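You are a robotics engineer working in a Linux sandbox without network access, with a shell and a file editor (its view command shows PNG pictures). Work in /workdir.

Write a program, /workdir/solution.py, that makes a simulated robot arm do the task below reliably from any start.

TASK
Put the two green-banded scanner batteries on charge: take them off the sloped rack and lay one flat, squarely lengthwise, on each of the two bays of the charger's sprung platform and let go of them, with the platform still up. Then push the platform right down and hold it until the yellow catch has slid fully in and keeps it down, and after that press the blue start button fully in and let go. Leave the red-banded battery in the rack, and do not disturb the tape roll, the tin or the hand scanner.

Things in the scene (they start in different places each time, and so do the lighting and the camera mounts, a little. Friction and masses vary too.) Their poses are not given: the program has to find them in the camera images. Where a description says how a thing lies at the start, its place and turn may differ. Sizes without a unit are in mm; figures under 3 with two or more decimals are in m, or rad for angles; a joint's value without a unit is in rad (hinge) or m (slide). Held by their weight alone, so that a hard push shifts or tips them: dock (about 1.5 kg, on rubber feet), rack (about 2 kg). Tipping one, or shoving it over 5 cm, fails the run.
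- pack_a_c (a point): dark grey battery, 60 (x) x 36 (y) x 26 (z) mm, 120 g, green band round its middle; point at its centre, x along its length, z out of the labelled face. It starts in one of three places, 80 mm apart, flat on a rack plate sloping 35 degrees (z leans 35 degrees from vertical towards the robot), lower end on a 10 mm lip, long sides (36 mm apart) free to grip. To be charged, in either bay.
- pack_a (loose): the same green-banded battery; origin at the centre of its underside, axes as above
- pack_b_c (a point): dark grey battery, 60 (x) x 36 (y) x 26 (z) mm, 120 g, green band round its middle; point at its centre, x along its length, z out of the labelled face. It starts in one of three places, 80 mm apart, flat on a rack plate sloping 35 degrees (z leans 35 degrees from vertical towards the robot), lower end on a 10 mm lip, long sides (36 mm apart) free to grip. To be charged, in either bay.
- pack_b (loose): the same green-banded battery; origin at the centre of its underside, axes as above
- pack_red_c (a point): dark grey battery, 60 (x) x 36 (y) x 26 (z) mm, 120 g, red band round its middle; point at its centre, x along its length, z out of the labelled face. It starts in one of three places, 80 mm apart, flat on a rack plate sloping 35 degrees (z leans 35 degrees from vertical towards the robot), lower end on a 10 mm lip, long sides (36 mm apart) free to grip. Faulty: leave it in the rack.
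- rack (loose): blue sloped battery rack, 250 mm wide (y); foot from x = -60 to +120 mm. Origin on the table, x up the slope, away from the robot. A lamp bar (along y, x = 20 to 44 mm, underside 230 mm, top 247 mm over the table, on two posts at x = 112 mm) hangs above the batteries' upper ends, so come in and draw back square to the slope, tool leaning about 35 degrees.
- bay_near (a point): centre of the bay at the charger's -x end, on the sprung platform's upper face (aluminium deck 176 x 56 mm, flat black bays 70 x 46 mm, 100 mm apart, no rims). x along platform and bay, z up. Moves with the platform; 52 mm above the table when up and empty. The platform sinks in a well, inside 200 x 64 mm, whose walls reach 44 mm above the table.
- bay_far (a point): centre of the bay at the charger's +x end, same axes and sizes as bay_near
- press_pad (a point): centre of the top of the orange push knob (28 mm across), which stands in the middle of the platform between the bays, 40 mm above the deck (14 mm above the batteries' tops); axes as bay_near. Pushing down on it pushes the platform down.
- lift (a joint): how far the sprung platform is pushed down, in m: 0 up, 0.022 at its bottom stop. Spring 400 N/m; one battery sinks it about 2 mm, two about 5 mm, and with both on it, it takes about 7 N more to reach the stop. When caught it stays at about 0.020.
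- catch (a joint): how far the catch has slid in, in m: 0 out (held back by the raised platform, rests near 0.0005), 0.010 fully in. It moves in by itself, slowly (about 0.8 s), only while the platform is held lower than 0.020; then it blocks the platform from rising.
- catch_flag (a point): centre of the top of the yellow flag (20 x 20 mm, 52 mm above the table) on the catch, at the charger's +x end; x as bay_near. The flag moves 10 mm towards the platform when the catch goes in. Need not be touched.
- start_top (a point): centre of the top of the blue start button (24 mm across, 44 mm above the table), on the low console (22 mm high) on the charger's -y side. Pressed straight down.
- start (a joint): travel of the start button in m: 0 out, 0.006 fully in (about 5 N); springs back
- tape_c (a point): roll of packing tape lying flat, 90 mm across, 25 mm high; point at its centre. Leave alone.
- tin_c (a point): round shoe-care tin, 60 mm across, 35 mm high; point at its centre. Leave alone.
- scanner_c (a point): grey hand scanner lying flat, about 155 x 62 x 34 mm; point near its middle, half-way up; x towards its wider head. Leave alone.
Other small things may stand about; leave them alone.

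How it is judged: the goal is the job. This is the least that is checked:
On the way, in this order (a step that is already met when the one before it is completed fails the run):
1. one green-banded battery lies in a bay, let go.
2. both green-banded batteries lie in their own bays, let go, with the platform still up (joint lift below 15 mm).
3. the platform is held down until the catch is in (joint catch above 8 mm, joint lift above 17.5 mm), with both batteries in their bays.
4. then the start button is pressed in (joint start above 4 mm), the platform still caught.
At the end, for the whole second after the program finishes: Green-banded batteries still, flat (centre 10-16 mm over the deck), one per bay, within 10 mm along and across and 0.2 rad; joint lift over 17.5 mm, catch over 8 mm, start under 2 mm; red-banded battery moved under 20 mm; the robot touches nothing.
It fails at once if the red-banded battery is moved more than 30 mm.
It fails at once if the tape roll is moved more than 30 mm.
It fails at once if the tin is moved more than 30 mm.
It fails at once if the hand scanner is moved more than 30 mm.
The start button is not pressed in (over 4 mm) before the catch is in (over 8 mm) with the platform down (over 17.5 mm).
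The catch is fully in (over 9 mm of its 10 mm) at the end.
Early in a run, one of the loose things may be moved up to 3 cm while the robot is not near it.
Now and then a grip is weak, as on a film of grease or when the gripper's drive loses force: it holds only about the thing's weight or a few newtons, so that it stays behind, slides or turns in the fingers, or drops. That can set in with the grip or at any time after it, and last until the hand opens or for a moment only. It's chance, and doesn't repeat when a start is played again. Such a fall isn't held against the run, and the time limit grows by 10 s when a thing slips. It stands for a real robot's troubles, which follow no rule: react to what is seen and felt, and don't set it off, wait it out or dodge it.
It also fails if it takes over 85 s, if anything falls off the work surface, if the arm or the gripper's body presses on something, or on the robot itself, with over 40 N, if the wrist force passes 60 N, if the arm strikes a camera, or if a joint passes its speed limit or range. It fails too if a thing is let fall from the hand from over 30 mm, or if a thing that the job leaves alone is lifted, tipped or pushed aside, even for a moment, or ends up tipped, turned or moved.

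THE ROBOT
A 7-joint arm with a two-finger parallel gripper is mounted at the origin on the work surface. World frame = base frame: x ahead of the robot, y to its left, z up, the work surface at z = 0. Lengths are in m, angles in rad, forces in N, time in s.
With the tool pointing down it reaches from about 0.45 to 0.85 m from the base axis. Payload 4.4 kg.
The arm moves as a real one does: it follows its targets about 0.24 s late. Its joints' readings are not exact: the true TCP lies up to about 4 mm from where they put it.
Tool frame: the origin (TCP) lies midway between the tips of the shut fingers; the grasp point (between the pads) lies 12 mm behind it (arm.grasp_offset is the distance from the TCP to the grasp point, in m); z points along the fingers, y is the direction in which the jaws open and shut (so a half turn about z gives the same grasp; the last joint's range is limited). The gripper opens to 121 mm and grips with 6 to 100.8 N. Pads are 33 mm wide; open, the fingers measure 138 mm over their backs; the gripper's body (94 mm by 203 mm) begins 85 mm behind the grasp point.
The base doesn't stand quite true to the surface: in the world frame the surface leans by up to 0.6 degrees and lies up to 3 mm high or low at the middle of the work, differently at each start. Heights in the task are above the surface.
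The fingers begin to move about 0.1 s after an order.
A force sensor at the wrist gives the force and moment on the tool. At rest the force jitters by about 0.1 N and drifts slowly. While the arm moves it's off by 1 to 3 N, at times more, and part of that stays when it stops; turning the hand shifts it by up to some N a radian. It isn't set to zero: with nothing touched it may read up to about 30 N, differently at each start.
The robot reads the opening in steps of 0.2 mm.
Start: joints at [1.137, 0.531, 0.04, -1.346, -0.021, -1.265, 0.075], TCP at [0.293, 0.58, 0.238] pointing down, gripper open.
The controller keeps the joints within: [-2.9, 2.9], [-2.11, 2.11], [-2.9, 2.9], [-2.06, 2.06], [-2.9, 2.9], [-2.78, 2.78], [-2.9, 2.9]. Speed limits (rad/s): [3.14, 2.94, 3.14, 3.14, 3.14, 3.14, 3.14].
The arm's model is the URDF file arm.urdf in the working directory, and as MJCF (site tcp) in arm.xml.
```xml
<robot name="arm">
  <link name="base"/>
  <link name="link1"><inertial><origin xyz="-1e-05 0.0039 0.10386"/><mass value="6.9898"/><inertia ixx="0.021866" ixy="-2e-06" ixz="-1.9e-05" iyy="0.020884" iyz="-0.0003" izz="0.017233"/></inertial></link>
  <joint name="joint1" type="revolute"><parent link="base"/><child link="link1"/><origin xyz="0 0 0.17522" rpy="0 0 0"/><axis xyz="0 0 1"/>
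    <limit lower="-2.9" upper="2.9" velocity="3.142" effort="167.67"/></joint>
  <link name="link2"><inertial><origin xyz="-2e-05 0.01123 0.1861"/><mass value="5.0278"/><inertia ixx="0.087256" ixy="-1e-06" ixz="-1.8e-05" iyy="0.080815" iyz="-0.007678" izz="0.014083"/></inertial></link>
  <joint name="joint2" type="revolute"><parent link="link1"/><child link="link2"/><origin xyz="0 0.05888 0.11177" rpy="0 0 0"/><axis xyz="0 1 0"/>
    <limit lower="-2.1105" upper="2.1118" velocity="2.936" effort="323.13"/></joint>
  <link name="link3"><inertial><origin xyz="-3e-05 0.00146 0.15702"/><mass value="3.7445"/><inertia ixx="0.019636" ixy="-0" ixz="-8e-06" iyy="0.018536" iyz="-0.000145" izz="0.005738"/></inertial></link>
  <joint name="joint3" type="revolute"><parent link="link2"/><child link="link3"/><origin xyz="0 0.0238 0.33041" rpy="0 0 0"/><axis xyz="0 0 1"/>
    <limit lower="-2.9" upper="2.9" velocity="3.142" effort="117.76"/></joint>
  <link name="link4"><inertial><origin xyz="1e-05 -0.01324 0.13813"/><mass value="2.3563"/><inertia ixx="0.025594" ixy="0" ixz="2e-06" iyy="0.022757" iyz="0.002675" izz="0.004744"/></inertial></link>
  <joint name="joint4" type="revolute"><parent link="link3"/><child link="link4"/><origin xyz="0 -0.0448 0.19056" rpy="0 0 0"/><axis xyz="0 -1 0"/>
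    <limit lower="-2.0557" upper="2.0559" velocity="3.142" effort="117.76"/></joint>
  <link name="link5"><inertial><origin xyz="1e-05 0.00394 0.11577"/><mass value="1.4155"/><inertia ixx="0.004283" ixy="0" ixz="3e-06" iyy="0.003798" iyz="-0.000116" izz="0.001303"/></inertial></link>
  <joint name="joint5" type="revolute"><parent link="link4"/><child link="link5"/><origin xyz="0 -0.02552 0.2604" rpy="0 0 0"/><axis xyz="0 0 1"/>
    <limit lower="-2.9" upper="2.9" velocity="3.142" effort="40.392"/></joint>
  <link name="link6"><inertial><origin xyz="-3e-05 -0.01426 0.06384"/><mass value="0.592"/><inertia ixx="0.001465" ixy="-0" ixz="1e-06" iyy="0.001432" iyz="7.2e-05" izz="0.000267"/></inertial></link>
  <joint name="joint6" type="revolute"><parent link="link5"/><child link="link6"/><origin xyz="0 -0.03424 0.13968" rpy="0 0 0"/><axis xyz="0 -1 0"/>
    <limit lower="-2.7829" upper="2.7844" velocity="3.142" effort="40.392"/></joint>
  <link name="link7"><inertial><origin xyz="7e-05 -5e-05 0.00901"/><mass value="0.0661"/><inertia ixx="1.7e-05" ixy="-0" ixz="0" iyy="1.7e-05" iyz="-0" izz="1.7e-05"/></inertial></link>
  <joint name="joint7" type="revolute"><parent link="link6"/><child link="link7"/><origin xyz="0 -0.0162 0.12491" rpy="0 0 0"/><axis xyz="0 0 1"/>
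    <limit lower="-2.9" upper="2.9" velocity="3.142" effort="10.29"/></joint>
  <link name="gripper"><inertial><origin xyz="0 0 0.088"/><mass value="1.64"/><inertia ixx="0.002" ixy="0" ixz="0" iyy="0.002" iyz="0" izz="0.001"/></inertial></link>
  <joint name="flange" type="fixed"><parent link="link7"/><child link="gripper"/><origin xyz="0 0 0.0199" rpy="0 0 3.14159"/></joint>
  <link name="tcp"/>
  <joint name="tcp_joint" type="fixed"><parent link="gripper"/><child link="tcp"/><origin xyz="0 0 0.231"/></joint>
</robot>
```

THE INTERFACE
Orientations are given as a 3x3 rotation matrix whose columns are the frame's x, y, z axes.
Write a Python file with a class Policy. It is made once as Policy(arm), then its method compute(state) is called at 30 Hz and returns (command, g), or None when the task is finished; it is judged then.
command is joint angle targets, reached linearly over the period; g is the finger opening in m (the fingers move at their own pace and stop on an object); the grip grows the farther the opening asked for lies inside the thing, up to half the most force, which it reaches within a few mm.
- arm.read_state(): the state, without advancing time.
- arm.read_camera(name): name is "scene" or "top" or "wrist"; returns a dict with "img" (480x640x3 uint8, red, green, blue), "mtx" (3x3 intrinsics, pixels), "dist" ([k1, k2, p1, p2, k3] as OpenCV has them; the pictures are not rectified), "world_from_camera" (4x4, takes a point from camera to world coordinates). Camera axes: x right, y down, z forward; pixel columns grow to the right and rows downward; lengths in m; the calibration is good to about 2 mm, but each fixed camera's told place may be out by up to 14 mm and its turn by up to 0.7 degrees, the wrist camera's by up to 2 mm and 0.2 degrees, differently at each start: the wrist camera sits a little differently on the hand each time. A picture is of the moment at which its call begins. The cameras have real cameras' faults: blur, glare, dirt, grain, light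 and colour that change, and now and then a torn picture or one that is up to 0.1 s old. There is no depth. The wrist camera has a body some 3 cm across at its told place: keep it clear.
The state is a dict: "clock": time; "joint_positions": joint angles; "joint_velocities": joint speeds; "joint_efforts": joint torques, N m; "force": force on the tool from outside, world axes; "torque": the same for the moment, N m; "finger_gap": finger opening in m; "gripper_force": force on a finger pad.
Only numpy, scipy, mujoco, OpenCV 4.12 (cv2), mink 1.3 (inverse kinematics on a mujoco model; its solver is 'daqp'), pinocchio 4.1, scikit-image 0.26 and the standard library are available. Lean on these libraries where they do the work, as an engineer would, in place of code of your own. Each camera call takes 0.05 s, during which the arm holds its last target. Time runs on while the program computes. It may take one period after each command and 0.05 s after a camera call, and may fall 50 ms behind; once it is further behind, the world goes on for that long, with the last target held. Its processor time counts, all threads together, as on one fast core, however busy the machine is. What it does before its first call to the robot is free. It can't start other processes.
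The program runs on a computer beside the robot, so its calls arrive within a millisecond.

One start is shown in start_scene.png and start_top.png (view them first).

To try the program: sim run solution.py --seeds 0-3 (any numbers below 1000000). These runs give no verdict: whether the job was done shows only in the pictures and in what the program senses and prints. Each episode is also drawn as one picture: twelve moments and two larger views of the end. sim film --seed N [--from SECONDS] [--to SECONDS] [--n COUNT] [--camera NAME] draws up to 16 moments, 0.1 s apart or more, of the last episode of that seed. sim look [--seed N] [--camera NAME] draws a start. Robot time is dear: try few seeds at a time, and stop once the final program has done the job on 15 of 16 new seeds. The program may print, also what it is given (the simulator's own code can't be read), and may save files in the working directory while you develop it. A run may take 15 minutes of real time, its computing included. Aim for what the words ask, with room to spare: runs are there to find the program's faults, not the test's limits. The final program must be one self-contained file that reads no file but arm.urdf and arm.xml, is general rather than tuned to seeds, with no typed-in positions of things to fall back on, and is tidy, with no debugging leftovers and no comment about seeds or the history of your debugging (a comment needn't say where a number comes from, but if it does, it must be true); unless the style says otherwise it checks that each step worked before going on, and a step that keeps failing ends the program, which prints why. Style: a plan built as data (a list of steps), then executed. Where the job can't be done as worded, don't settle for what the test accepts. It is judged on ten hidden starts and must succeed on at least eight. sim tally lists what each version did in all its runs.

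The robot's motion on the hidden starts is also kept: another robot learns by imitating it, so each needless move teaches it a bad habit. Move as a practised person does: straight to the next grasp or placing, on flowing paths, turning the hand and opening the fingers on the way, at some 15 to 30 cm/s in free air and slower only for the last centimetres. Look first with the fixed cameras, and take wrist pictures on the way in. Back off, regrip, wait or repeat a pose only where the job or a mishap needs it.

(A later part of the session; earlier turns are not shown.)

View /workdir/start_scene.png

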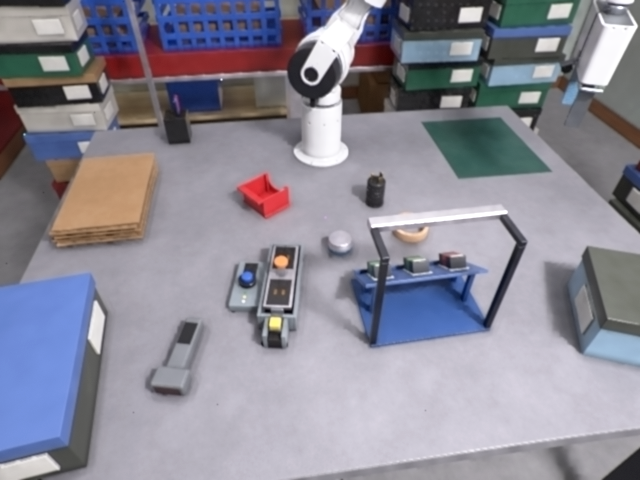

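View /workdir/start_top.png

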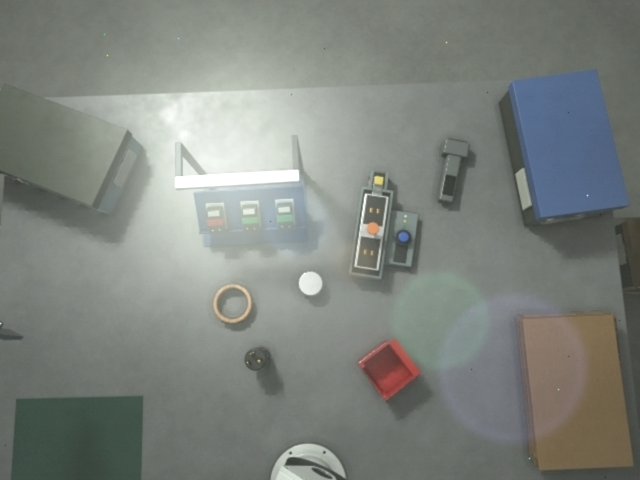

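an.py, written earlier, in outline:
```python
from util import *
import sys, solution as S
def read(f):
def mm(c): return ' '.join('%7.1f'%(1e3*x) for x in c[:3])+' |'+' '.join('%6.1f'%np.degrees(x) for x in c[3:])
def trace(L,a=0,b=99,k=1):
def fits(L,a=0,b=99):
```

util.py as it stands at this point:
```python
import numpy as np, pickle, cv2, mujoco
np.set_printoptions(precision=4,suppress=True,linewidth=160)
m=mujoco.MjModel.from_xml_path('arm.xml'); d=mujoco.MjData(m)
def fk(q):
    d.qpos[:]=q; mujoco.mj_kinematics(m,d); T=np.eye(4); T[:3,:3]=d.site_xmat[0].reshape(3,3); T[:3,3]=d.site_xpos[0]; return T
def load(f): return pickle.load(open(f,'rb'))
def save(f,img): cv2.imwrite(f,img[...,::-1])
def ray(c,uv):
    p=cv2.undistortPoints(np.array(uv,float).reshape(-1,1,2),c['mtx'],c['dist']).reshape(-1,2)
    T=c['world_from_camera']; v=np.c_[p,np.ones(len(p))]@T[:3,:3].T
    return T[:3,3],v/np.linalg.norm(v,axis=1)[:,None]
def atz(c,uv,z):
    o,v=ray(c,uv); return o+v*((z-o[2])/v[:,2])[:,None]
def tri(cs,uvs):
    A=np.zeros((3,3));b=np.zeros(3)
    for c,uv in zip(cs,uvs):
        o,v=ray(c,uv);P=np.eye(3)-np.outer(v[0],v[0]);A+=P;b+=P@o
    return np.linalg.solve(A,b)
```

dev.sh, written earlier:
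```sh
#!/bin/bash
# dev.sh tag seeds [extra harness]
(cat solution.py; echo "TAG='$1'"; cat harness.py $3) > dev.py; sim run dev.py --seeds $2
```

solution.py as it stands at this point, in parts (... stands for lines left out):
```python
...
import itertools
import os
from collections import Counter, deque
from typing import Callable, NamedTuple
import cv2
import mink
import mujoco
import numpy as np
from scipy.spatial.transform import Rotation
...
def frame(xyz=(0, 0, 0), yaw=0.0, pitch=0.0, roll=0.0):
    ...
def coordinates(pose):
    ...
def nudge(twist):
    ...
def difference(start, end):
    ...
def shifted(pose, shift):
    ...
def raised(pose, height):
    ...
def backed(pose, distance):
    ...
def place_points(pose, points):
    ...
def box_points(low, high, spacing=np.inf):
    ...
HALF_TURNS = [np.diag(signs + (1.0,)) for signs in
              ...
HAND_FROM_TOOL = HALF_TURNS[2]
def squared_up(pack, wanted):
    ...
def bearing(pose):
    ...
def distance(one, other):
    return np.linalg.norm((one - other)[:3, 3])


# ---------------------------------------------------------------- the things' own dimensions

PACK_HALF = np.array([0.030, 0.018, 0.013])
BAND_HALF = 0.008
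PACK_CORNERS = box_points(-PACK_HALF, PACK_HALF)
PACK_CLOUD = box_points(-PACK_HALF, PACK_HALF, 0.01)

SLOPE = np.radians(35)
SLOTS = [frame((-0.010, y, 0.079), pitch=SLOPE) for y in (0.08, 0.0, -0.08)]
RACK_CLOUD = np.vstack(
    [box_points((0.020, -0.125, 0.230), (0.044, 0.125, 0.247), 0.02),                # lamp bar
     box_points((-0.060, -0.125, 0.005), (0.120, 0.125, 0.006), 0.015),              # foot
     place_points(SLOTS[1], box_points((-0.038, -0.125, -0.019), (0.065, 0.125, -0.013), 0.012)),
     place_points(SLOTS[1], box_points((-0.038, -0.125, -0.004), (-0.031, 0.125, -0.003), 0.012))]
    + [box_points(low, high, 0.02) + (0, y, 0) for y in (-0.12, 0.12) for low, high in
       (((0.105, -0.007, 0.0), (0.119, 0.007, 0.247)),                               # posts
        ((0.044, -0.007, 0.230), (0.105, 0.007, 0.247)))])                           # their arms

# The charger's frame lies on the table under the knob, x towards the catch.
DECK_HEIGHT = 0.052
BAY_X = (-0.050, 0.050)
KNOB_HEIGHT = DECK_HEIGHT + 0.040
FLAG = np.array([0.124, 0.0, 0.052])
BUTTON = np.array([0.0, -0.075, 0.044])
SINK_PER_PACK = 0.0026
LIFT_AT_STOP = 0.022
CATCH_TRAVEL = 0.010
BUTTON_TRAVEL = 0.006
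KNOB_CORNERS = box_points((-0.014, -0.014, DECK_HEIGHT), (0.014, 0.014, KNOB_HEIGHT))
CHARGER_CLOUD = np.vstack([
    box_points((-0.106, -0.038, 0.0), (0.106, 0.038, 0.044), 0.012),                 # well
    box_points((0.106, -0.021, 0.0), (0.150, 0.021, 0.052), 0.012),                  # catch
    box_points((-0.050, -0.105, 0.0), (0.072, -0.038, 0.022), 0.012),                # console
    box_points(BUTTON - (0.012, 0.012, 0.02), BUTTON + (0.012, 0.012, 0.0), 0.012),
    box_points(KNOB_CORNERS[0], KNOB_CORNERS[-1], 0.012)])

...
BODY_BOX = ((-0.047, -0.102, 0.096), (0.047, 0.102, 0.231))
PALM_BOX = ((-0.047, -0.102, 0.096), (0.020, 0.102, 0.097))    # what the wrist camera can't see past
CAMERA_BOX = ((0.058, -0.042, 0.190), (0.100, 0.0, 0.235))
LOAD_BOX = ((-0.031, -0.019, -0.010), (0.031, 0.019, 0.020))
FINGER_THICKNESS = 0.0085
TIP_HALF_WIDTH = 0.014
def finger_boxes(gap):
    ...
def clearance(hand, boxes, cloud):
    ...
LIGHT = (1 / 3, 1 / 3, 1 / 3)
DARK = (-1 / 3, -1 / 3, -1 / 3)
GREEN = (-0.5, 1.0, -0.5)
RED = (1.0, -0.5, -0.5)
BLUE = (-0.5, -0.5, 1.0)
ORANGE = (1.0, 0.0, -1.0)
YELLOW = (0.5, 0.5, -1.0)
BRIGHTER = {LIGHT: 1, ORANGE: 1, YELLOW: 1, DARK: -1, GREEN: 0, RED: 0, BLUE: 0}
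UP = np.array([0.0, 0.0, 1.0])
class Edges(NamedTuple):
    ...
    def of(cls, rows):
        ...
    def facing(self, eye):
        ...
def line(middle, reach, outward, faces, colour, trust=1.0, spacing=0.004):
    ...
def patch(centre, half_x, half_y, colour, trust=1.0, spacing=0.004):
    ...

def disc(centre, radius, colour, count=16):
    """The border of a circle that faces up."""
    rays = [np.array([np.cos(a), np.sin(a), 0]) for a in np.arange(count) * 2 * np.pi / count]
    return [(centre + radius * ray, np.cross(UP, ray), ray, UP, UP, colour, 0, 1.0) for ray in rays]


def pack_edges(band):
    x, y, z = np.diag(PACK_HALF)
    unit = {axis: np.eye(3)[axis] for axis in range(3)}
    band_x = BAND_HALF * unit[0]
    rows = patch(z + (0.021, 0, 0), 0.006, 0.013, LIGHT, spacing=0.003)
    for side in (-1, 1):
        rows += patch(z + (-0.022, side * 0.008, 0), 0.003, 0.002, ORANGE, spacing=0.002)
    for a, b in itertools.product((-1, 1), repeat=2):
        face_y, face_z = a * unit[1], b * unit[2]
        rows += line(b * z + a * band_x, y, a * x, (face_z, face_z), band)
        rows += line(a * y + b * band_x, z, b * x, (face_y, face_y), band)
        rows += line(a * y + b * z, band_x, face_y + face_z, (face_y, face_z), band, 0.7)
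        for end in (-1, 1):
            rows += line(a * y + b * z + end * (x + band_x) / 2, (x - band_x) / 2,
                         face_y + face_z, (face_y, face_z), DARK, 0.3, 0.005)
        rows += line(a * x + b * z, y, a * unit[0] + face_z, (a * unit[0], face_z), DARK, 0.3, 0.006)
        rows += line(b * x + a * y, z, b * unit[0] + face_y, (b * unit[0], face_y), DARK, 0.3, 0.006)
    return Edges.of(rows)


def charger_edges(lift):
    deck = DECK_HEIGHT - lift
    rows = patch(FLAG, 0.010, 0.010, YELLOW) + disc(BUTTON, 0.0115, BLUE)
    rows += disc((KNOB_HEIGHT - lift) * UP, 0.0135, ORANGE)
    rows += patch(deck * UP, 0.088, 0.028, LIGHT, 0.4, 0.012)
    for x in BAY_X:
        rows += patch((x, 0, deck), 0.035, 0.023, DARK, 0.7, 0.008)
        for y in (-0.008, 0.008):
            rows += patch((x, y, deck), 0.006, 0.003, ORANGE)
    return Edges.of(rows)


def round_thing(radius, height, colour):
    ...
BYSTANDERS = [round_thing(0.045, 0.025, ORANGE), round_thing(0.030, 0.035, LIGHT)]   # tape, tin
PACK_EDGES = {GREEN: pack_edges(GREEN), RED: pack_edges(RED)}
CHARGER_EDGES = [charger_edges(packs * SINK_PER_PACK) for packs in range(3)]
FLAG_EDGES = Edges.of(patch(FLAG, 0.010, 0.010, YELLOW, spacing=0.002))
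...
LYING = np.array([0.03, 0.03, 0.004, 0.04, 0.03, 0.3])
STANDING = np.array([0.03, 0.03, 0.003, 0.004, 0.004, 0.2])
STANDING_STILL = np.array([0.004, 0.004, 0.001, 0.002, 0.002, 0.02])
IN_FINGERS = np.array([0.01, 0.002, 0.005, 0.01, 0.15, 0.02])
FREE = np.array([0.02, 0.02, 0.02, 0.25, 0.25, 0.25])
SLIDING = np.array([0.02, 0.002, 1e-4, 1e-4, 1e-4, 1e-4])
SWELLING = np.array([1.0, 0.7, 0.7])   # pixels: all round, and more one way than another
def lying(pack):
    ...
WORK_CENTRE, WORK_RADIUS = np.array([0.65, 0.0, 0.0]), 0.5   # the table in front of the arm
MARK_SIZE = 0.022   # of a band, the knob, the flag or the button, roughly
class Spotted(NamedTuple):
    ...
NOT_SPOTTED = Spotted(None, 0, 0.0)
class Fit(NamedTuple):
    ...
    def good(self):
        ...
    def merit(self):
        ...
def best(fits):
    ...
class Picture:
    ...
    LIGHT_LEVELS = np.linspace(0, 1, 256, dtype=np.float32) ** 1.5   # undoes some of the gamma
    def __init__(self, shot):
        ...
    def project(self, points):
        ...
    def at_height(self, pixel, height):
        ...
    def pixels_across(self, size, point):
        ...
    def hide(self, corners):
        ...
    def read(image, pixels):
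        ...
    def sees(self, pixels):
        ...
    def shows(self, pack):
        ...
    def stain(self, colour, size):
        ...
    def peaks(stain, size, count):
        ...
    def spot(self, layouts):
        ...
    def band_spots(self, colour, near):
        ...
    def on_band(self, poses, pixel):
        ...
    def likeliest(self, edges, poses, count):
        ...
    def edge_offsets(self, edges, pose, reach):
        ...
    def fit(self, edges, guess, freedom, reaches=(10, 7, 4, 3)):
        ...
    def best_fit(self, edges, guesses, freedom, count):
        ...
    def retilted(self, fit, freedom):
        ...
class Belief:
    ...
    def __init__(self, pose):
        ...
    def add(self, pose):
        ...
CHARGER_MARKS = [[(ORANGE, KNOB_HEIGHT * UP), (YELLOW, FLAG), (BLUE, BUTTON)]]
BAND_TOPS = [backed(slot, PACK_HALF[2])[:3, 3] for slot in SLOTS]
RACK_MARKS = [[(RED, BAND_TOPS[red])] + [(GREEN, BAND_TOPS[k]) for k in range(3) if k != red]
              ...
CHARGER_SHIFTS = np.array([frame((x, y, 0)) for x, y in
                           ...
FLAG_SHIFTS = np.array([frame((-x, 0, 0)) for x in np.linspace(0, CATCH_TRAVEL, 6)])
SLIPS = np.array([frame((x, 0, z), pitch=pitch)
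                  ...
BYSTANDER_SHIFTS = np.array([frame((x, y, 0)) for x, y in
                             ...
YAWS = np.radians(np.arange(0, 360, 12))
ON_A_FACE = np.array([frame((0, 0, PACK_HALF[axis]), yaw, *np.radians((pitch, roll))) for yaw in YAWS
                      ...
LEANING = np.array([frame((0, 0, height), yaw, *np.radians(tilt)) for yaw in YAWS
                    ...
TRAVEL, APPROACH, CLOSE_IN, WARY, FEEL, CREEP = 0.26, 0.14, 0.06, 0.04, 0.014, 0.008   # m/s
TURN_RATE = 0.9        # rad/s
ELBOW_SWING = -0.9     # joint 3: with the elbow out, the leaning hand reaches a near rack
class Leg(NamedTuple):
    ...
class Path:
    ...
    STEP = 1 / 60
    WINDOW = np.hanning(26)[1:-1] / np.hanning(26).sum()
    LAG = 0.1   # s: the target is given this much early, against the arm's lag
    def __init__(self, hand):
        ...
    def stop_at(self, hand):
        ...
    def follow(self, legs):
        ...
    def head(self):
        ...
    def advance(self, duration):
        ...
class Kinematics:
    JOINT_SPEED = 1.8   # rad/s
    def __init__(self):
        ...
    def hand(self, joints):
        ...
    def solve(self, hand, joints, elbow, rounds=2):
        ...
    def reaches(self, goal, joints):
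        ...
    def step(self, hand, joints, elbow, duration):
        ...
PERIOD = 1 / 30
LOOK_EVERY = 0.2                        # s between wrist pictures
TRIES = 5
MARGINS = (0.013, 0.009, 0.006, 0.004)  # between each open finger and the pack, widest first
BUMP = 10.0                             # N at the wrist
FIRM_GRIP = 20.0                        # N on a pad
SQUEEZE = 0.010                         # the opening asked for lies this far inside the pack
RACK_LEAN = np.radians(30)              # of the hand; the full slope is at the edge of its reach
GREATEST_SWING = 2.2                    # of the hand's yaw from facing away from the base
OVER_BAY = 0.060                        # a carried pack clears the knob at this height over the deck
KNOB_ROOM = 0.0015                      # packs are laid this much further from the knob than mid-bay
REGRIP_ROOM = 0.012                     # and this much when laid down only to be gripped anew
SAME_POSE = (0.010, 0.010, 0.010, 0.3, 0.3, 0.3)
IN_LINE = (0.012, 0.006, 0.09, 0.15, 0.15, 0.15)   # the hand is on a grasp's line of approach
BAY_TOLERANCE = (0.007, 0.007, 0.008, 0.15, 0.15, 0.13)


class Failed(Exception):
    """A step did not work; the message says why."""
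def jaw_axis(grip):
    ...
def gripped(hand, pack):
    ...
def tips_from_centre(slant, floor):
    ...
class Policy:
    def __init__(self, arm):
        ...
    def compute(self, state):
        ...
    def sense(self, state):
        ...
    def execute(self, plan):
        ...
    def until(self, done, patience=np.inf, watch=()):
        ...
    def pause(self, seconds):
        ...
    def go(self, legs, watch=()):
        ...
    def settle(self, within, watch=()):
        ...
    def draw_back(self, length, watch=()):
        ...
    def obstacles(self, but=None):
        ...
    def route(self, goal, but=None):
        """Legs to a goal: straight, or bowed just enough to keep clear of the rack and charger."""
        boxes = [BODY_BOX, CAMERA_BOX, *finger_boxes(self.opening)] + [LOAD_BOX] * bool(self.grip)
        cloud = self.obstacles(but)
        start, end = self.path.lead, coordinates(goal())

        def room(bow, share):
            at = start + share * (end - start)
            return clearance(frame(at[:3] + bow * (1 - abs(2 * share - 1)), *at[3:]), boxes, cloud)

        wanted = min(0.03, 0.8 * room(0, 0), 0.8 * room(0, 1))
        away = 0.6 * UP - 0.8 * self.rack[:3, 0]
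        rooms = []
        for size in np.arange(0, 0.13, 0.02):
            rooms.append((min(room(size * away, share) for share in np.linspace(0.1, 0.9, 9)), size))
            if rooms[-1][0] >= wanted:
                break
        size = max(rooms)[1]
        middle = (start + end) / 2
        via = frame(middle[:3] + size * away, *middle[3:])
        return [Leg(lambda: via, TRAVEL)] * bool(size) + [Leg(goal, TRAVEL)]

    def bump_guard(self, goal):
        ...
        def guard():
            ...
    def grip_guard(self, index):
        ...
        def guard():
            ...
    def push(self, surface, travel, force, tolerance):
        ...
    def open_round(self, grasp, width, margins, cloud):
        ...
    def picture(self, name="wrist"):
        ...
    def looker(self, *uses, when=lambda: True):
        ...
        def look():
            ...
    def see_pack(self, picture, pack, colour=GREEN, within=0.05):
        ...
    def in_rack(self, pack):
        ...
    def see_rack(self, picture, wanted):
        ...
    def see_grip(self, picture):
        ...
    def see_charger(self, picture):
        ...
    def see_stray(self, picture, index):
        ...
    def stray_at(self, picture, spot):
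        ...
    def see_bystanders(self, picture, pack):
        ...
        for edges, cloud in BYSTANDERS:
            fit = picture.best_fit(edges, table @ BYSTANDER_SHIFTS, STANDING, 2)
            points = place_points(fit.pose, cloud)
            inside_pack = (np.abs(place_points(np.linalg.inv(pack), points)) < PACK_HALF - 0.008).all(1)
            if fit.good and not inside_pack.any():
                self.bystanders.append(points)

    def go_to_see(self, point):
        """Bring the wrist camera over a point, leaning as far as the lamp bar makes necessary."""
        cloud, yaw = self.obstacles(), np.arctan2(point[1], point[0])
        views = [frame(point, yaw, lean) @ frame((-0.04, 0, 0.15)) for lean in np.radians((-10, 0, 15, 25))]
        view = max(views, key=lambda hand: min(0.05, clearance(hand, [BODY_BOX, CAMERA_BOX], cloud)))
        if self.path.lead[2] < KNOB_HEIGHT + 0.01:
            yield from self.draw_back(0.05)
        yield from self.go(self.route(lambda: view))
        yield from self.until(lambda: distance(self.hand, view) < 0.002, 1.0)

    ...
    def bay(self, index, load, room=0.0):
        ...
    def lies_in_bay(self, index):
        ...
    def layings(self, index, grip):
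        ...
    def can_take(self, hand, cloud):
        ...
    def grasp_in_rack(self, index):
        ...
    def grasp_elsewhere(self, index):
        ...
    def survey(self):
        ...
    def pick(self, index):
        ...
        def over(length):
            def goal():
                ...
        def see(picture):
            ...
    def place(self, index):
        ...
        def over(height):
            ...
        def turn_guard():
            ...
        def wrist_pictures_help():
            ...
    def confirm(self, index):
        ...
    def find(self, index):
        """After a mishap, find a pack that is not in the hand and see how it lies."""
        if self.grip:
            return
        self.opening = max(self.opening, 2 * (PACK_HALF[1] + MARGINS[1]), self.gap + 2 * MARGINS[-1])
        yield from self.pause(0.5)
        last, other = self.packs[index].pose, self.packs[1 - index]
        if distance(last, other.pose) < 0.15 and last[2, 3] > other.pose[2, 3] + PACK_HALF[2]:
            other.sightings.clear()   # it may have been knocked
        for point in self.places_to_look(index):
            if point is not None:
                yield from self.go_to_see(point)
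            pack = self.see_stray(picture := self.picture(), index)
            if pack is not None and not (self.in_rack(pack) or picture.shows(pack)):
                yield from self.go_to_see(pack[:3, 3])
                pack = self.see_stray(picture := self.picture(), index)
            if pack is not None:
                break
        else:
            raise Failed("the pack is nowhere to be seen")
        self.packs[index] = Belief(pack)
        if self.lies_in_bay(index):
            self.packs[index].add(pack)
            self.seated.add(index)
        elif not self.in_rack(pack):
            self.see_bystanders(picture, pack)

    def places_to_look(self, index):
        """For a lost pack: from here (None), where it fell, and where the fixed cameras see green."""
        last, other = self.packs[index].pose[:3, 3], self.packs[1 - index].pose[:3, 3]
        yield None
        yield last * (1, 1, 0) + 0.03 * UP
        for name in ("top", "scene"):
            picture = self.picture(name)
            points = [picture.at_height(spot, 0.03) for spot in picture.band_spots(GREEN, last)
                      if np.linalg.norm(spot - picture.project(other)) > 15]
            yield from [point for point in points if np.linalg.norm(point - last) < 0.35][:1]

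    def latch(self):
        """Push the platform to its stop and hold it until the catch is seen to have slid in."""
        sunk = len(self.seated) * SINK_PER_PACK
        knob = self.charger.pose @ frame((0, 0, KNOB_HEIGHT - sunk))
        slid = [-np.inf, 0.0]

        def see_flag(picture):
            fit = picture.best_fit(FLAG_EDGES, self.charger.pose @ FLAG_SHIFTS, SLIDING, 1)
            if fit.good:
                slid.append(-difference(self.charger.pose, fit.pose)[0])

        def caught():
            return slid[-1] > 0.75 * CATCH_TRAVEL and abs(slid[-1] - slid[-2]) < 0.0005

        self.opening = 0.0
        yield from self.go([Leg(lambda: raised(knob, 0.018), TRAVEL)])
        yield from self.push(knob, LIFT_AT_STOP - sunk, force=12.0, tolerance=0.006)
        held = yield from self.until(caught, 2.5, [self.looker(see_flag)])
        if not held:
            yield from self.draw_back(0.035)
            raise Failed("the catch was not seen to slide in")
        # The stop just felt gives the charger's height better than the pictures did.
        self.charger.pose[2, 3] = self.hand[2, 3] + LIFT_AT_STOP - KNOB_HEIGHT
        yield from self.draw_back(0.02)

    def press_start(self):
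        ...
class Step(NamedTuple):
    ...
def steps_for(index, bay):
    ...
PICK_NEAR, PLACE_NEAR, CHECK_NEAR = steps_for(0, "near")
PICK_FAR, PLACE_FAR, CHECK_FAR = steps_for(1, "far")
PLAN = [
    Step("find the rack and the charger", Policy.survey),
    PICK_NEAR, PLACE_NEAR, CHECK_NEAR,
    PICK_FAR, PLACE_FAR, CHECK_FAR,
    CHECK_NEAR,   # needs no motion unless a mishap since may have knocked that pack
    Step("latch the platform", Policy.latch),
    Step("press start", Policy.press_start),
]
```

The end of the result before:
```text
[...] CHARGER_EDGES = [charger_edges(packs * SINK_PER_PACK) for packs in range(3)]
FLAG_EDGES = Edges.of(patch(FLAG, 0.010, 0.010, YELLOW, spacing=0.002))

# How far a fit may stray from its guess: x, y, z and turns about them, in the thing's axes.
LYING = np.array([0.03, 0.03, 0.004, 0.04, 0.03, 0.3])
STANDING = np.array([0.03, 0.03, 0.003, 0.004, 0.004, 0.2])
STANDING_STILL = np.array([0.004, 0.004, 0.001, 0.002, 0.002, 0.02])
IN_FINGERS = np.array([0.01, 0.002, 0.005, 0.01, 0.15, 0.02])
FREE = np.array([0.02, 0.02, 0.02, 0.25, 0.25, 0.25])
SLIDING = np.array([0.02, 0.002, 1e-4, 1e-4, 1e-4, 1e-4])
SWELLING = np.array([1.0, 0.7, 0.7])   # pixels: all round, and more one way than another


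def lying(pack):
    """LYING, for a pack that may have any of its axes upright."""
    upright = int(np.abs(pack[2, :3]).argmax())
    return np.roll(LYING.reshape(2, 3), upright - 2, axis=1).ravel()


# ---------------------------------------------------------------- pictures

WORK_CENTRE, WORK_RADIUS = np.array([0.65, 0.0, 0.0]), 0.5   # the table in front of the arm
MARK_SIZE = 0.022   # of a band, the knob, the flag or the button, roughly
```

```bash
cd /workdir; python - <<'E'
s=open('solution.py').read()
def rep(a,b):
    global s
    assert s.count(a)==1,(s.count(a),a); s=s.replace(a,b)
def between(a,b,new):
    global s
    i=s.index(a); j=s.index(b,i); s=s[:i]+new+s[j:]
rep("def go_to_see(self, point):","def go_to_see(self, point, leans=FROM_ABOVE):")
rep("for lean in np.radians((-10, 0, 15, 25))]","for lean in leans]")
rep("SAME_POSE = ","FROM_ABOVE, ASLANT = np.radians((-10, 0, 15, 25)), np.radians((-25, 35))   # leans to look from\nSAME_POSE = ")
rep('''        for point in self.places_to_look(index):
            if point is not None:
                yield from self.go_to_see(point)
''','''        for point, leans in self.places_to_look(index):
            if point is not None:
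                yield from self.go_to_see(point, leans)
''')
rep("yield from self.go_to_see(pack[:3, 3])","yield from self.go_to_see(pack[:3, 3], leans)")
between("    def places_to_look(","    def latch(",'''    def places_to_look(self, index):
        """For a lost pack: from here, above where it fell, above where the fixed cameras see
        green, and last aslant, since a pack on its end hides its band from above."""
        last, other = self.packs[index].pose[:3, 3], self.packs[1 - index].pose[:3, 3]
        below = last * (1, 1, 0) + 0.03 * UP
        yield None, FROM_ABOVE
        yield below, FROM_ABOVE
        for name in ("top", "scene"):
            picture = self.picture(name)
            points = [picture.at_height(spot, 0.03) for spot in picture.band_spots(GREEN, last)
                      if np.linalg.norm(spot - picture.project(other)) > 15]
            yield from [(point, FROM_ABOVE) for point in points if np.linalg.norm(point - last) < 0.35][:1]
        yield below, ASLANT

''')
rep('''    unit = {axis: np.eye(3)[axis] for axis in range(3)}
''','''    unit = np.eye(3)
''')
rep('''def pack_edges(band):
''','''def pack_edges(band):
    """The label, the two contacts, the band on all four faces, and the outline."""
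''')
rep('''def charger_edges(lift):
''','''def charger_edges(lift):
    """The flag, the button, the knob, the deck, and the bays with their contacts."""
''')
rep('''KNOB_CORNERS = box_points((-0.014, -0.014, DECK_HEIGHT), (0.014, 0.014, KNOB_HEIGHT))
''','')
rep("    box_points(KNOB_CORNERS[0], KNOB_CORNERS[-1], 0.012)])","    box_points((-0.014, -0.014, DECK_HEIGHT), (0.014, 0.014, KNOB_HEIGHT), 0.012)])  # knob")
rep("BUTTON + (0.012, 0.012, 0.0), 0.012),\n","BUTTON + (0.012, 0.012, 0.0), 0.012),  # button\n")
between("RACK_CLOUD = ","# The charger's frame",'''RACK_CLOUD = np.vstack([
    box_points((0.020, -0.125, 0.230), (0.044, 0.125, 0.247), 0.02),                 # lamp bar
    box_points((-0.060, -0.125, 0.005), (0.120, 0.125, 0.006), 0.015),               # foot
    *(box_points((0.105, y - 0.007, 0.0), (0.119, y + 0.007, 0.247), 0.02)           # posts
      for y in (-0.12, 0.12)),
    *(box_points((0.044, y - 0.007, 0.230), (0.105, y + 0.007, 0.247), 0.02)         # their arms
      for y in (-0.12, 0.12)),
    place_points(SLOTS[1], np.vstack([
        box_points((-0.038, -0.125, -0.019), (0.065, 0.125, -0.013), 0.012),         # plate
        box_points((-0.038, -0.125, -0.004), (-0.031, 0.125, -0.003), 0.012)]))])    # lip

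''')
open('solution.py','w').write(s)
E
cat > off.py <<'E'
_P2=Policy
class Policy(_P2):
    def survey(s):
        yield from super().survey()
        rng=np.random.default_rng(int(abs(s.force[1])*1e4)); a,b=rng.uniform(0,6.28,2)
        d=.03*np.array([np.cos(a),np.sin(a),0]); e=.03*np.array([np.cos(b),np.sin(b),0]); w=int(rng.integers(2)); print('off',w,d.round(3),e.round(3))
        if w:
            s.rack=shifted(s.rack,d)
            for p in s.packs+[s.red]: p.pose=shifted(p.pose,d)
        else: s.charger.pose=shifted(s.charger.pose,e)
E
./dev.sh i 4-4 t_end.py; ./dev.sh i 30-33 off.py
```

```text
seed 4: ran (50.68 s, 1.18 s of it while the program computed)
  peaks (forces smoothed over 0.04 s; joint_speed as a share of its limit): {'wrist_N': 18.12, 'joint_speed': 0.59}
  printed:
    data/ri_7276.pkl
    14.3 s: 'lay the pack in the near bay' failed: TEST
    27.5 s: 'check the near bay' failed: the pack does not lie square in its bay
    38.9 s: 'lay the pack in the far bay' failed: the pack slipped out of the fingers
    Done after 49.4 s.
    0.0:survey() 0.0:pick(0,) 3.77:place(0,) 14.33:find(0,) 19.38:pick(0,) 23.26:place(0,) 27.54:confirm(0,) 27.57:find(0,) 28.11:pick(0,) 31.99:place(0,) 35.73:confirm(0,) 35.73:pick(1,) 38.81:place(1,) 38.98:find(1,) 39.51:pick(1,) 41.61:place(1,) 44.48:confirm(1,) 44.48:confirm(0,) 44.48:latch() 46.84:press_start()
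seed 4 drawn, picture: /workdir/pics/film_47_4.png
1 run
seed 30: ran (19.07 s)
  peaks (forces smoothed over 0.04 s; joint_speed as a share of its limit): {'wrist_N': 17.09, 'joint_speed': 0.28}
  printed:
    data/ri_1420.pkl
    off 0 [-0.022  0.02   0.   ] [-0.03   0.004  0.   ]
    Done after 17.8 s.
    0.0:survey() 0.0:pick(0,) 3.53:place(0,) 6.73:confirm(0,) 6.73:pick(1,) 9.88:place(1,) 12.88:confirm(1,) 12.88:confirm(0,) 12.88:latch() 15.27:press_start()
seed 31: ran (18.65 s)
  peaks (forces smoothed over 0.04 s; joint_speed as a share of its limit): {'wrist_N': 20.57, 'joint_speed': 0.32}
  printed:
    data/ri_6704.pkl
    off 1 [-0.03 -0.    0.  ] [-0.011 -0.028  0.   ]
    Done after 17.4 s.
    0.0:survey() 0.0:pick(0,) 3.97:place(0,) 6.9:confirm(0,) 6.9:pick(1,) 9.85:place(1,) 12.42:confirm(1,) 12.42:confirm(0,) 12.42:latch() 14.82:press_start()
seed 32: ran (21.25 s)
  peaks (forces smoothed over 0.04 s; joint_speed as a share of its limit): {'wrist_N': 19.07, 'joint_speed': 0.43}
  printed:
    data/ri_2652.pkl
    off 0 [0.011 0.028 0.   ] [ 0.029 -0.008  0.   ]
    3.5 s: 'lay the pack in the near bay' failed: the pack slipped out of the fingers
    Done after 19.9 s.
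    0.0:survey() 0.0:pick(0,) 3.37:place(0,) 3.5:find(0,) 4.03:pick(0,) 5.95:place(0,) 9.15:confirm(0,) 9.15:pick(1,) 12.2:place(1,) 14.93:confirm(1,) 14.93:confirm(0,) 14.93:latch() 17.42:press_start()
seed 33: ran (18.48 s)
  peaks (forces smoothed over 0.04 s; joint_speed as a share of its limit): {'wrist_N': 20.16, 'joint_speed': 0.34}
  printed:
    data/ri_392.pkl
    off 0 [0.029 0.008 0.   ] [ 0.029 -0.007  0.   ]
    Done after 17.2 s.
    0.0:survey() 0.0:pick(0,) 3.83:place(0,) 6.73:confirm(0,) 6.73:pick(1,) 9.68:place(1,) 12.32:confirm(1,) 12.32:confirm(0,) 12.32:latch() 14.68:press_start()
seed 30 drawn, picture: /workdir/pics/film_51_30.png
seed 31 drawn, picture: /workdir/pics/film_51_31.png
seed 32 drawn, picture: /workdir/pics/film_51_32.png
seed 33 drawn, picture: /workdir/pics/film_51_33.png
4 run
```

```bash
cd /workdir; cat > marg.py <<'E'
from an import *
import glob
for f in sorted(glob.glob(sys.argv[1])):
    L=read(f)
    if L[-1]['cmd'] is not None or len(L)>800: continue
    rack=[r for r in L if r['cur']=='place(1,)'][0]['rack'];C=S.place_points(rack,S.RACK_CLOUD)
    red=[r for r in L for p in r['pics'] for x in p['fits'] if x[0]=='R' and x[4] for r in [x[1]]][-1];RC=S.place_points(red,S.PACK_CLOUD)
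    H=[S.frame(r['hand'][:3],*r['hand'][3:]) for r in L]
    body=min(S.clearance(h,[S.BODY_BOX],C) for h in H[::2]);cam=min(S.clearance(h,[S.CAMERA_BOX],C) for h in H[::2])
    def cl(h,b,c): return S.clearance(S.raised(h,1),b,c+[0,0,1])
    redc=min(cl(h,S.finger_boxes(r['st']['finger_gap'])+[S.LOAD_BOX]*(r['grip'] is not None),RC) for h,r in zip(H,L))
    ch=[r for r in L if r['cur']=='latch()'][0]['charger']
    P=[S.difference(ch,S.squared_up(p,ch)) for p in L[-1]['packs']]
    gz=[[r for r in L if r['cur']==f'place({i},)' and r['grip'] is not None][-1]['grip'][2,3]*1e3 for i in (0,1)]
    fl=[-S.difference(ch,x[1])[0]*1e3 for r in L for p in r['pics'] for x in p['fits'] if x[0]=='F']
    b=min(r['hand'][2] for r in L if r['cur']=='press_start()')-L[-1]['charger'][2,3]
    t=np.array([r['st']['clock'] for r in L]);X=np.array([r['hand'][:3] for r in L]);v=np.linalg.norm(np.diff(X,axis=0),axis=1)/np.diff(t)
    q=np.array([r['st']['joint_positions'] for r in L])
    print(f[5:],'body %.0f cam %.0f red %.0f'%(body*1e3,cam*1e3,redc*1e3),'| packs',[(round(p[0]*1e3,1),round(p[1]*1e3,1),round(p[5],2)) for p in np.array(P).tolist()],'gripz',np.round(gz,1),'flag %.1f'%fl[-1],'btn %.1f'%(44-b*1e3),'vmax %.2f q4 %.2f'%(v.max(),q[:,3].min()))
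E
python marg.py 'data/r[eib]_*'
```

```text
rb_123.pkl body 49 cam 55 red 20 | packs [(-49.1, 2.7, 0.01), (53.8, 0.0, -0.0)] gripz [-1.2 -1.4] flag 9.6 btn 6.9 vmax 0.28 q4 -1.87
rb_1427.pkl body 41 cam 56 red 20 | packs [(-49.4, 1.1, 0.0), (52.9, 0.4, -0.0)] gripz [ 2.2 -0.3] flag 9.5 btn 5.1 vmax 0.28 q4 -1.93
rb_1733.pkl body 50 cam 47 red 22 | packs [(-49.0, 2.0, -0.0), (53.8, -0.0, 0.01)] gripz [ 4.7 -2.5] flag 9.6 btn 6.6 vmax 0.27 q4 -2.01
rb_2924.pkl body 49 cam 54 red 23 | packs [(-49.3, -3.4, -0.01), (53.0, -5.1, 0.0)] gripz [0.3 1.7] flag 9.6 btn 6.6 vmax 0.28 q4 -1.96
rb_3246.pkl body 48 cam 49 red 21 | packs [(-49.6, 1.9, 0.0), (52.0, -0.1, 0.0)] gripz [ 2.4 -1.3] flag 10.0 btn 6.2 vmax 0.28 q4 -1.89
rb_7276.pkl body 49 cam 50 red 20 | packs [(-48.3, 2.1, -0.01), (47.2, -1.2, 0.06)] gripz [0.9 5.4] flag 9.8 btn 4.1 vmax 0.27 q4 -1.78
re_1219.pkl body 43 cam 52 red 20 | packs [(-50.0, -0.4, -0.01), (52.4, -0.2, 0.02)] gripz [2.8 5.8] flag 9.7 btn 5.6 vmax 0.28 q4 -2.03
re_2676.pkl body 49 cam 53 red 23 | packs [(-51.5, 2.1, 0.01), (52.9, 1.0, -0.01)] gripz [-3.   2.6] flag 9.8 btn 4.3 vmax 0.27 q4 -1.96
re_3975.pkl body 29 cam 16 red 22 | packs [(-48.8, -0.3, 0.01), (52.7, 0.2, -0.0)] gripz [1.9 3.3] flag 10.2 btn 7.2 vmax 0.28 q4 -1.94
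re_6901.pkl body 18 cam 24 red 24 | packs [(-50.2, 1.4, -0.0), (52.4, 0.0, 0.01)] gripz [2.5 2.1] flag 8.8 btn 4.6 vmax 0.27 q4 -1.86
ri_1420.pkl body 13 cam 56 red 24 | packs [(-50.0, 2.4, -0.01), (52.5, 0.3, 0.0)] gripz [1.4 2.6] flag 10.0 btn 5.8 vmax 0.28 q4 -1.95
ri_2652.pkl body 49 cam 52 red 20 | packs [(-50.0, 1.3, 0.01), (53.2, 0.5, 0.0)] gripz [4.7 1.8] flag 9.6 btn 6.2 vmax 0.28 q4 -1.89
ri_392.pkl body 48 cam 57 red 25 | packs [(-50.0, 1.2, 0.0), (53.5, 0.0, 0.0)] gripz [ 2.  -0.3] flag 9.3 btn 6.0 vmax 0.27 q4 -1.82
ri_6704.pkl body 50 cam 57 red 24 | packs [(-50.8, 0.4, 0.01), (52.1, 0.0, 0.0)] gripz [2.9 3.8] flag 9.0 btn 6.5 vmax 0.27 q4 -1.85
```

```bash
cd /workdir; python -c "
from an import *
L=read('data/ri_1420.pkl');rack=[r for r in L if r['cur']=='place(1,)'][0]['rack'];C=S.place_points(rack,S.RACK_CLOUD);print(mm(S.coordinates(rack)),mm(S.coordinates(L[-1]['charger'])))
for r in L[::6]:
  c=S.clearance(S.frame(r['hand'][:3],*r['hand'][3:]),[S.BODY_BOX],C)
  if c<.035: print(r['st']['clock'],r['cur'],mm(r['hand']),round(c*1e3))
L=read('data/rb_2924.pkl');fits(L,5.5,7.1);fits(L,11.5,13.5);sheet(L,[6.9,12.8,15.3])
"
```

View /workdir/m.png

```text
  616.7   174.1    -3.1 |   1.5    0.0    0.0   582.5  -153.6     1.3 |   3.4    0.1   -0.0
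11.05 place(1,)   580.6   -29.0   146.9 |   2.9    8.4   -0.3 31
11.3 place(1,)   609.7   -86.8   135.5 |   2.8    2.8   -0.3 32
 5.58 place(0,)    Gh    -3.9     0.1     1.3 |   0.9    4.0    0.0 0.99  39  41ms
 5.58 place(0,)    C    552.9  -240.9    -1.5 |   3.2    0.0   -0.0 0.69  69  41ms
 5.77 place(0,)    Gh    -4.7     0.3     0.0 |   1.0    2.9   -0.0 0.96  38  44ms
 5.77 place(0,)    C    552.3  -241.0    -1.1 |   3.3   -0.0   -0.0 0.85  70  44ms
 5.98 place(0,)    Gh    -4.5     0.3     0.3 |   1.1    3.0   -0.0 0.96  38  41ms
 5.98 place(0,)    C    552.5  -240.4    -0.5 |   3.4    0.0   -0.0 0.91  67  41ms
 6.63 place(0,)    Gh    -2.5    -5.3     1.9 |   0.8    2.7    0.1 0.74  32  52ms
 6.82 place(0,)    Gh    -2.5    -5.0     2.2 |   0.4    2.7    0.2 0.68  33  37ms
11.67 place(1,)    Gh    -1.9     0.5     1.7 |   0.2    4.8   -0.0 0.97  39  27ms
11.67 place(1,)    C    552.7  -242.8    -1.8 |   3.4    0.0   -0.0 0.88  40  27ms
11.88 place(1,)    Gh    -2.0     0.5     1.2 |   0.3    4.9   -0.0 0.93  37  26ms
11.88 place(1,)    C    552.8  -242.8    -1.0 |   3.7    0.0   -0.0 0.80  29  26ms
12.60 place(1,)    Gh    -1.1    -2.6     3.0 |   0.1    5.0    0.1 0.84  37  23ms
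12.82 place(1,)    Gh    -0.8    -4.6     3.2 |   0.3    5.3    0.2 0.68  33  36ms
```

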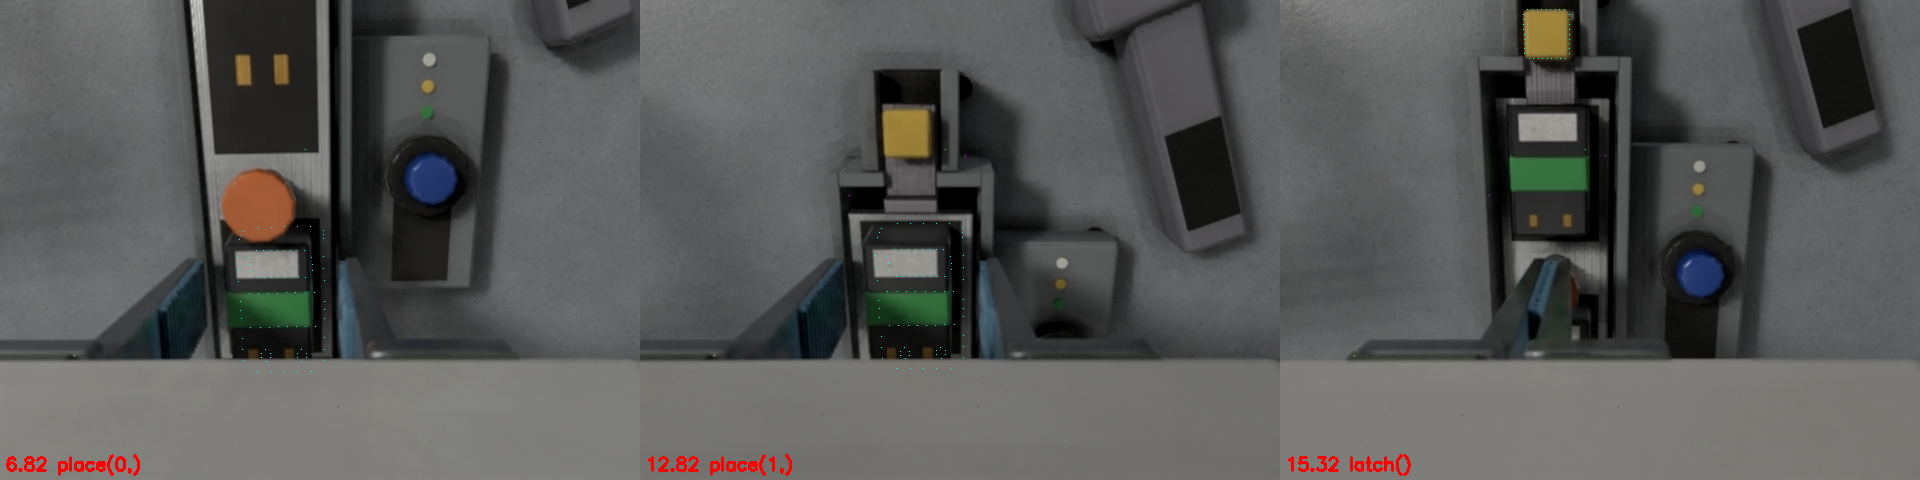

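```bash
cd /workdir; python - <<'E'
s=open('solution.py').read()
def rep(a,b):
    global s
    assert s.count(a)==1,(s.count(a),a); s=s.replace(a,b)
rep('''        boxes = [BODY_BOX, CAMERA_BOX, *finger_boxes(self.opening)] + [LOAD_BOX] * bool(self.grip)
        cloud = self.obstacles(but)
        start, end = self.path.lead, coordinates(goal())
''','''        boxes = [(np.subtract(low, 0.015), np.add(high, 0.015)) for low, high in (BODY_BOX, CAMERA_BOX)]
        boxes += finger_boxes(self.opening) + [LOAD_BOX] * bool(self.grip)
        start, end = self.path.lead, coordinates(goal())
        cloud = self.obstacles(but)
        cloud = cloud[cloud[:, 2] > min(start[2], end[2]) - 0.055]
''')
rep("np.linspace(0.1, 0.9, 9)","np.linspace(0.05, 0.95, 25)")
open('solution.py','w').write(s)
E
cat > kin.py <<'E'
from util import *
import solution as S,time
rng=np.random.default_rng(0);q0=np.array([1.137,0.531,0.04,-1.346,-0.021,-1.265,0.075]);out=[]
for n in range(40):
    po=S.Policy(None);a=rng.uniform(.18,.48);r=rng.uniform(.6,.7)
    po.rack=S.frame((r*np.cos(a),r*np.sin(a),0),a+rng.uniform(-.28,.2))
    cy=min(rng.uniform(-.25,-.07),po.rack[1,3]-.29);po.charger=S.Belief(S.frame((rng.uniform(.46,.59),cy,0),rng.uniform(-.27,.27)))
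    po.packs=[S.Belief(po.rack@s) for s in S.SLOTS];po.red=po.packs.pop(rng.integers(3));po.opening=.062
    K=po.kinematics;q=q0.copy();po.path=S.Path(K.hand(q));t=0;cb=cc=1;err=0;vq=0;tr=0;nb=0;C=S.place_points(po.rack,S.RACK_CLOUD)
    def run(legs):
        global q,t,cb,cc,err,vq
        po.path.follow(legs)
        while not po.path.arrived:
            h=po.path.advance(1/30);t+=1/30;e=np.interp(np.cos(np.pi*min(1,t/1.6)),(-1,1),(-.9,.04));qn=K.step(h,q,e,1/30);vq=max(vq,abs(qn-q).max()*30);q=qn;H=K.hand(q)
            err=max(err,S.distance(H,h));cb=min(cb,S.clearance(H,[S.BODY_BOX],C));cc=min(cc,S.clearance(H,[S.CAMERA_BOX],C))
    def L(h,v): return S.Leg(lambda:h,v)
    for i in (0,1):
        g,n_=po.grasp_in_rack(i);t0=time.process_time();R=po.route(lambda:S.shifted(g,.085*n_),i);tr=max(tr,time.process_time()-t0);nb+=len(R)-1
        run(R+[L(g,.1),L(S.shifted(g,.055*n_),.14)]);po.grip=S.Belief(S.gripped(g,po.packs[i].pose));h=po.bay(i,1)@np.linalg.inv(po.grip.pose)
        t0=time.process_time();R=po.route(lambda:S.raised(h,.063),i);tr=max(tr,time.process_time()-t0);nb+=len(R)-1
        run(R+[L(h,.1),L(S.backed(h,.052),.14)]);po.grip=None;po.packs[i]=S.Belief(po.bay(i,1))
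    run([L(po.charger.pose@S.frame((0,0,z)),.1) for z in (.105,.07,.09)]+[L(po.charger.pose@S.frame((0,-.075,z)),.1) for z in (.084,.038,.09)])
    out.append((cb*1e3,cc*1e3,err*1e3,vq,tr*1e3,nb))
o=np.array(out);print('body cam ikerr vq route_ms bows');print(np.percentile(o,[0,10,50,90,100],axis=0).round(1))
E
OMP_NUM_THREADS=1 python kin.py; awk 'length>112' solution.py; grep -n "dbg\|seed\|TODO" solution.py; python - <<'E'
import ast,re
s=open('/workdir/solution.py').read()
for n in set(re.findall(r'^\s*def (\w+)|^([A-Z_]+) =',s,re.M)):
    n=n[0] or n[1]
    if len(re.findall(r'\b'+n+r'\b',s))<2: print('unused',n)
E
```

```text
body cam ikerr vq route_ms bows
[[ 27.2  56.1   0.    0.9  34.6   0. ]
 [ 38.9  56.1   0.1   1.   50.1   1. ]
 [ 54.1  57.    0.1   1.3  88.7   1. ]
 [ 54.2  57.1   1.5   1.8 133.6   1. ]
 [ 54.2  57.1  23.3   1.8 282.7   2. ]]
unused compute
```

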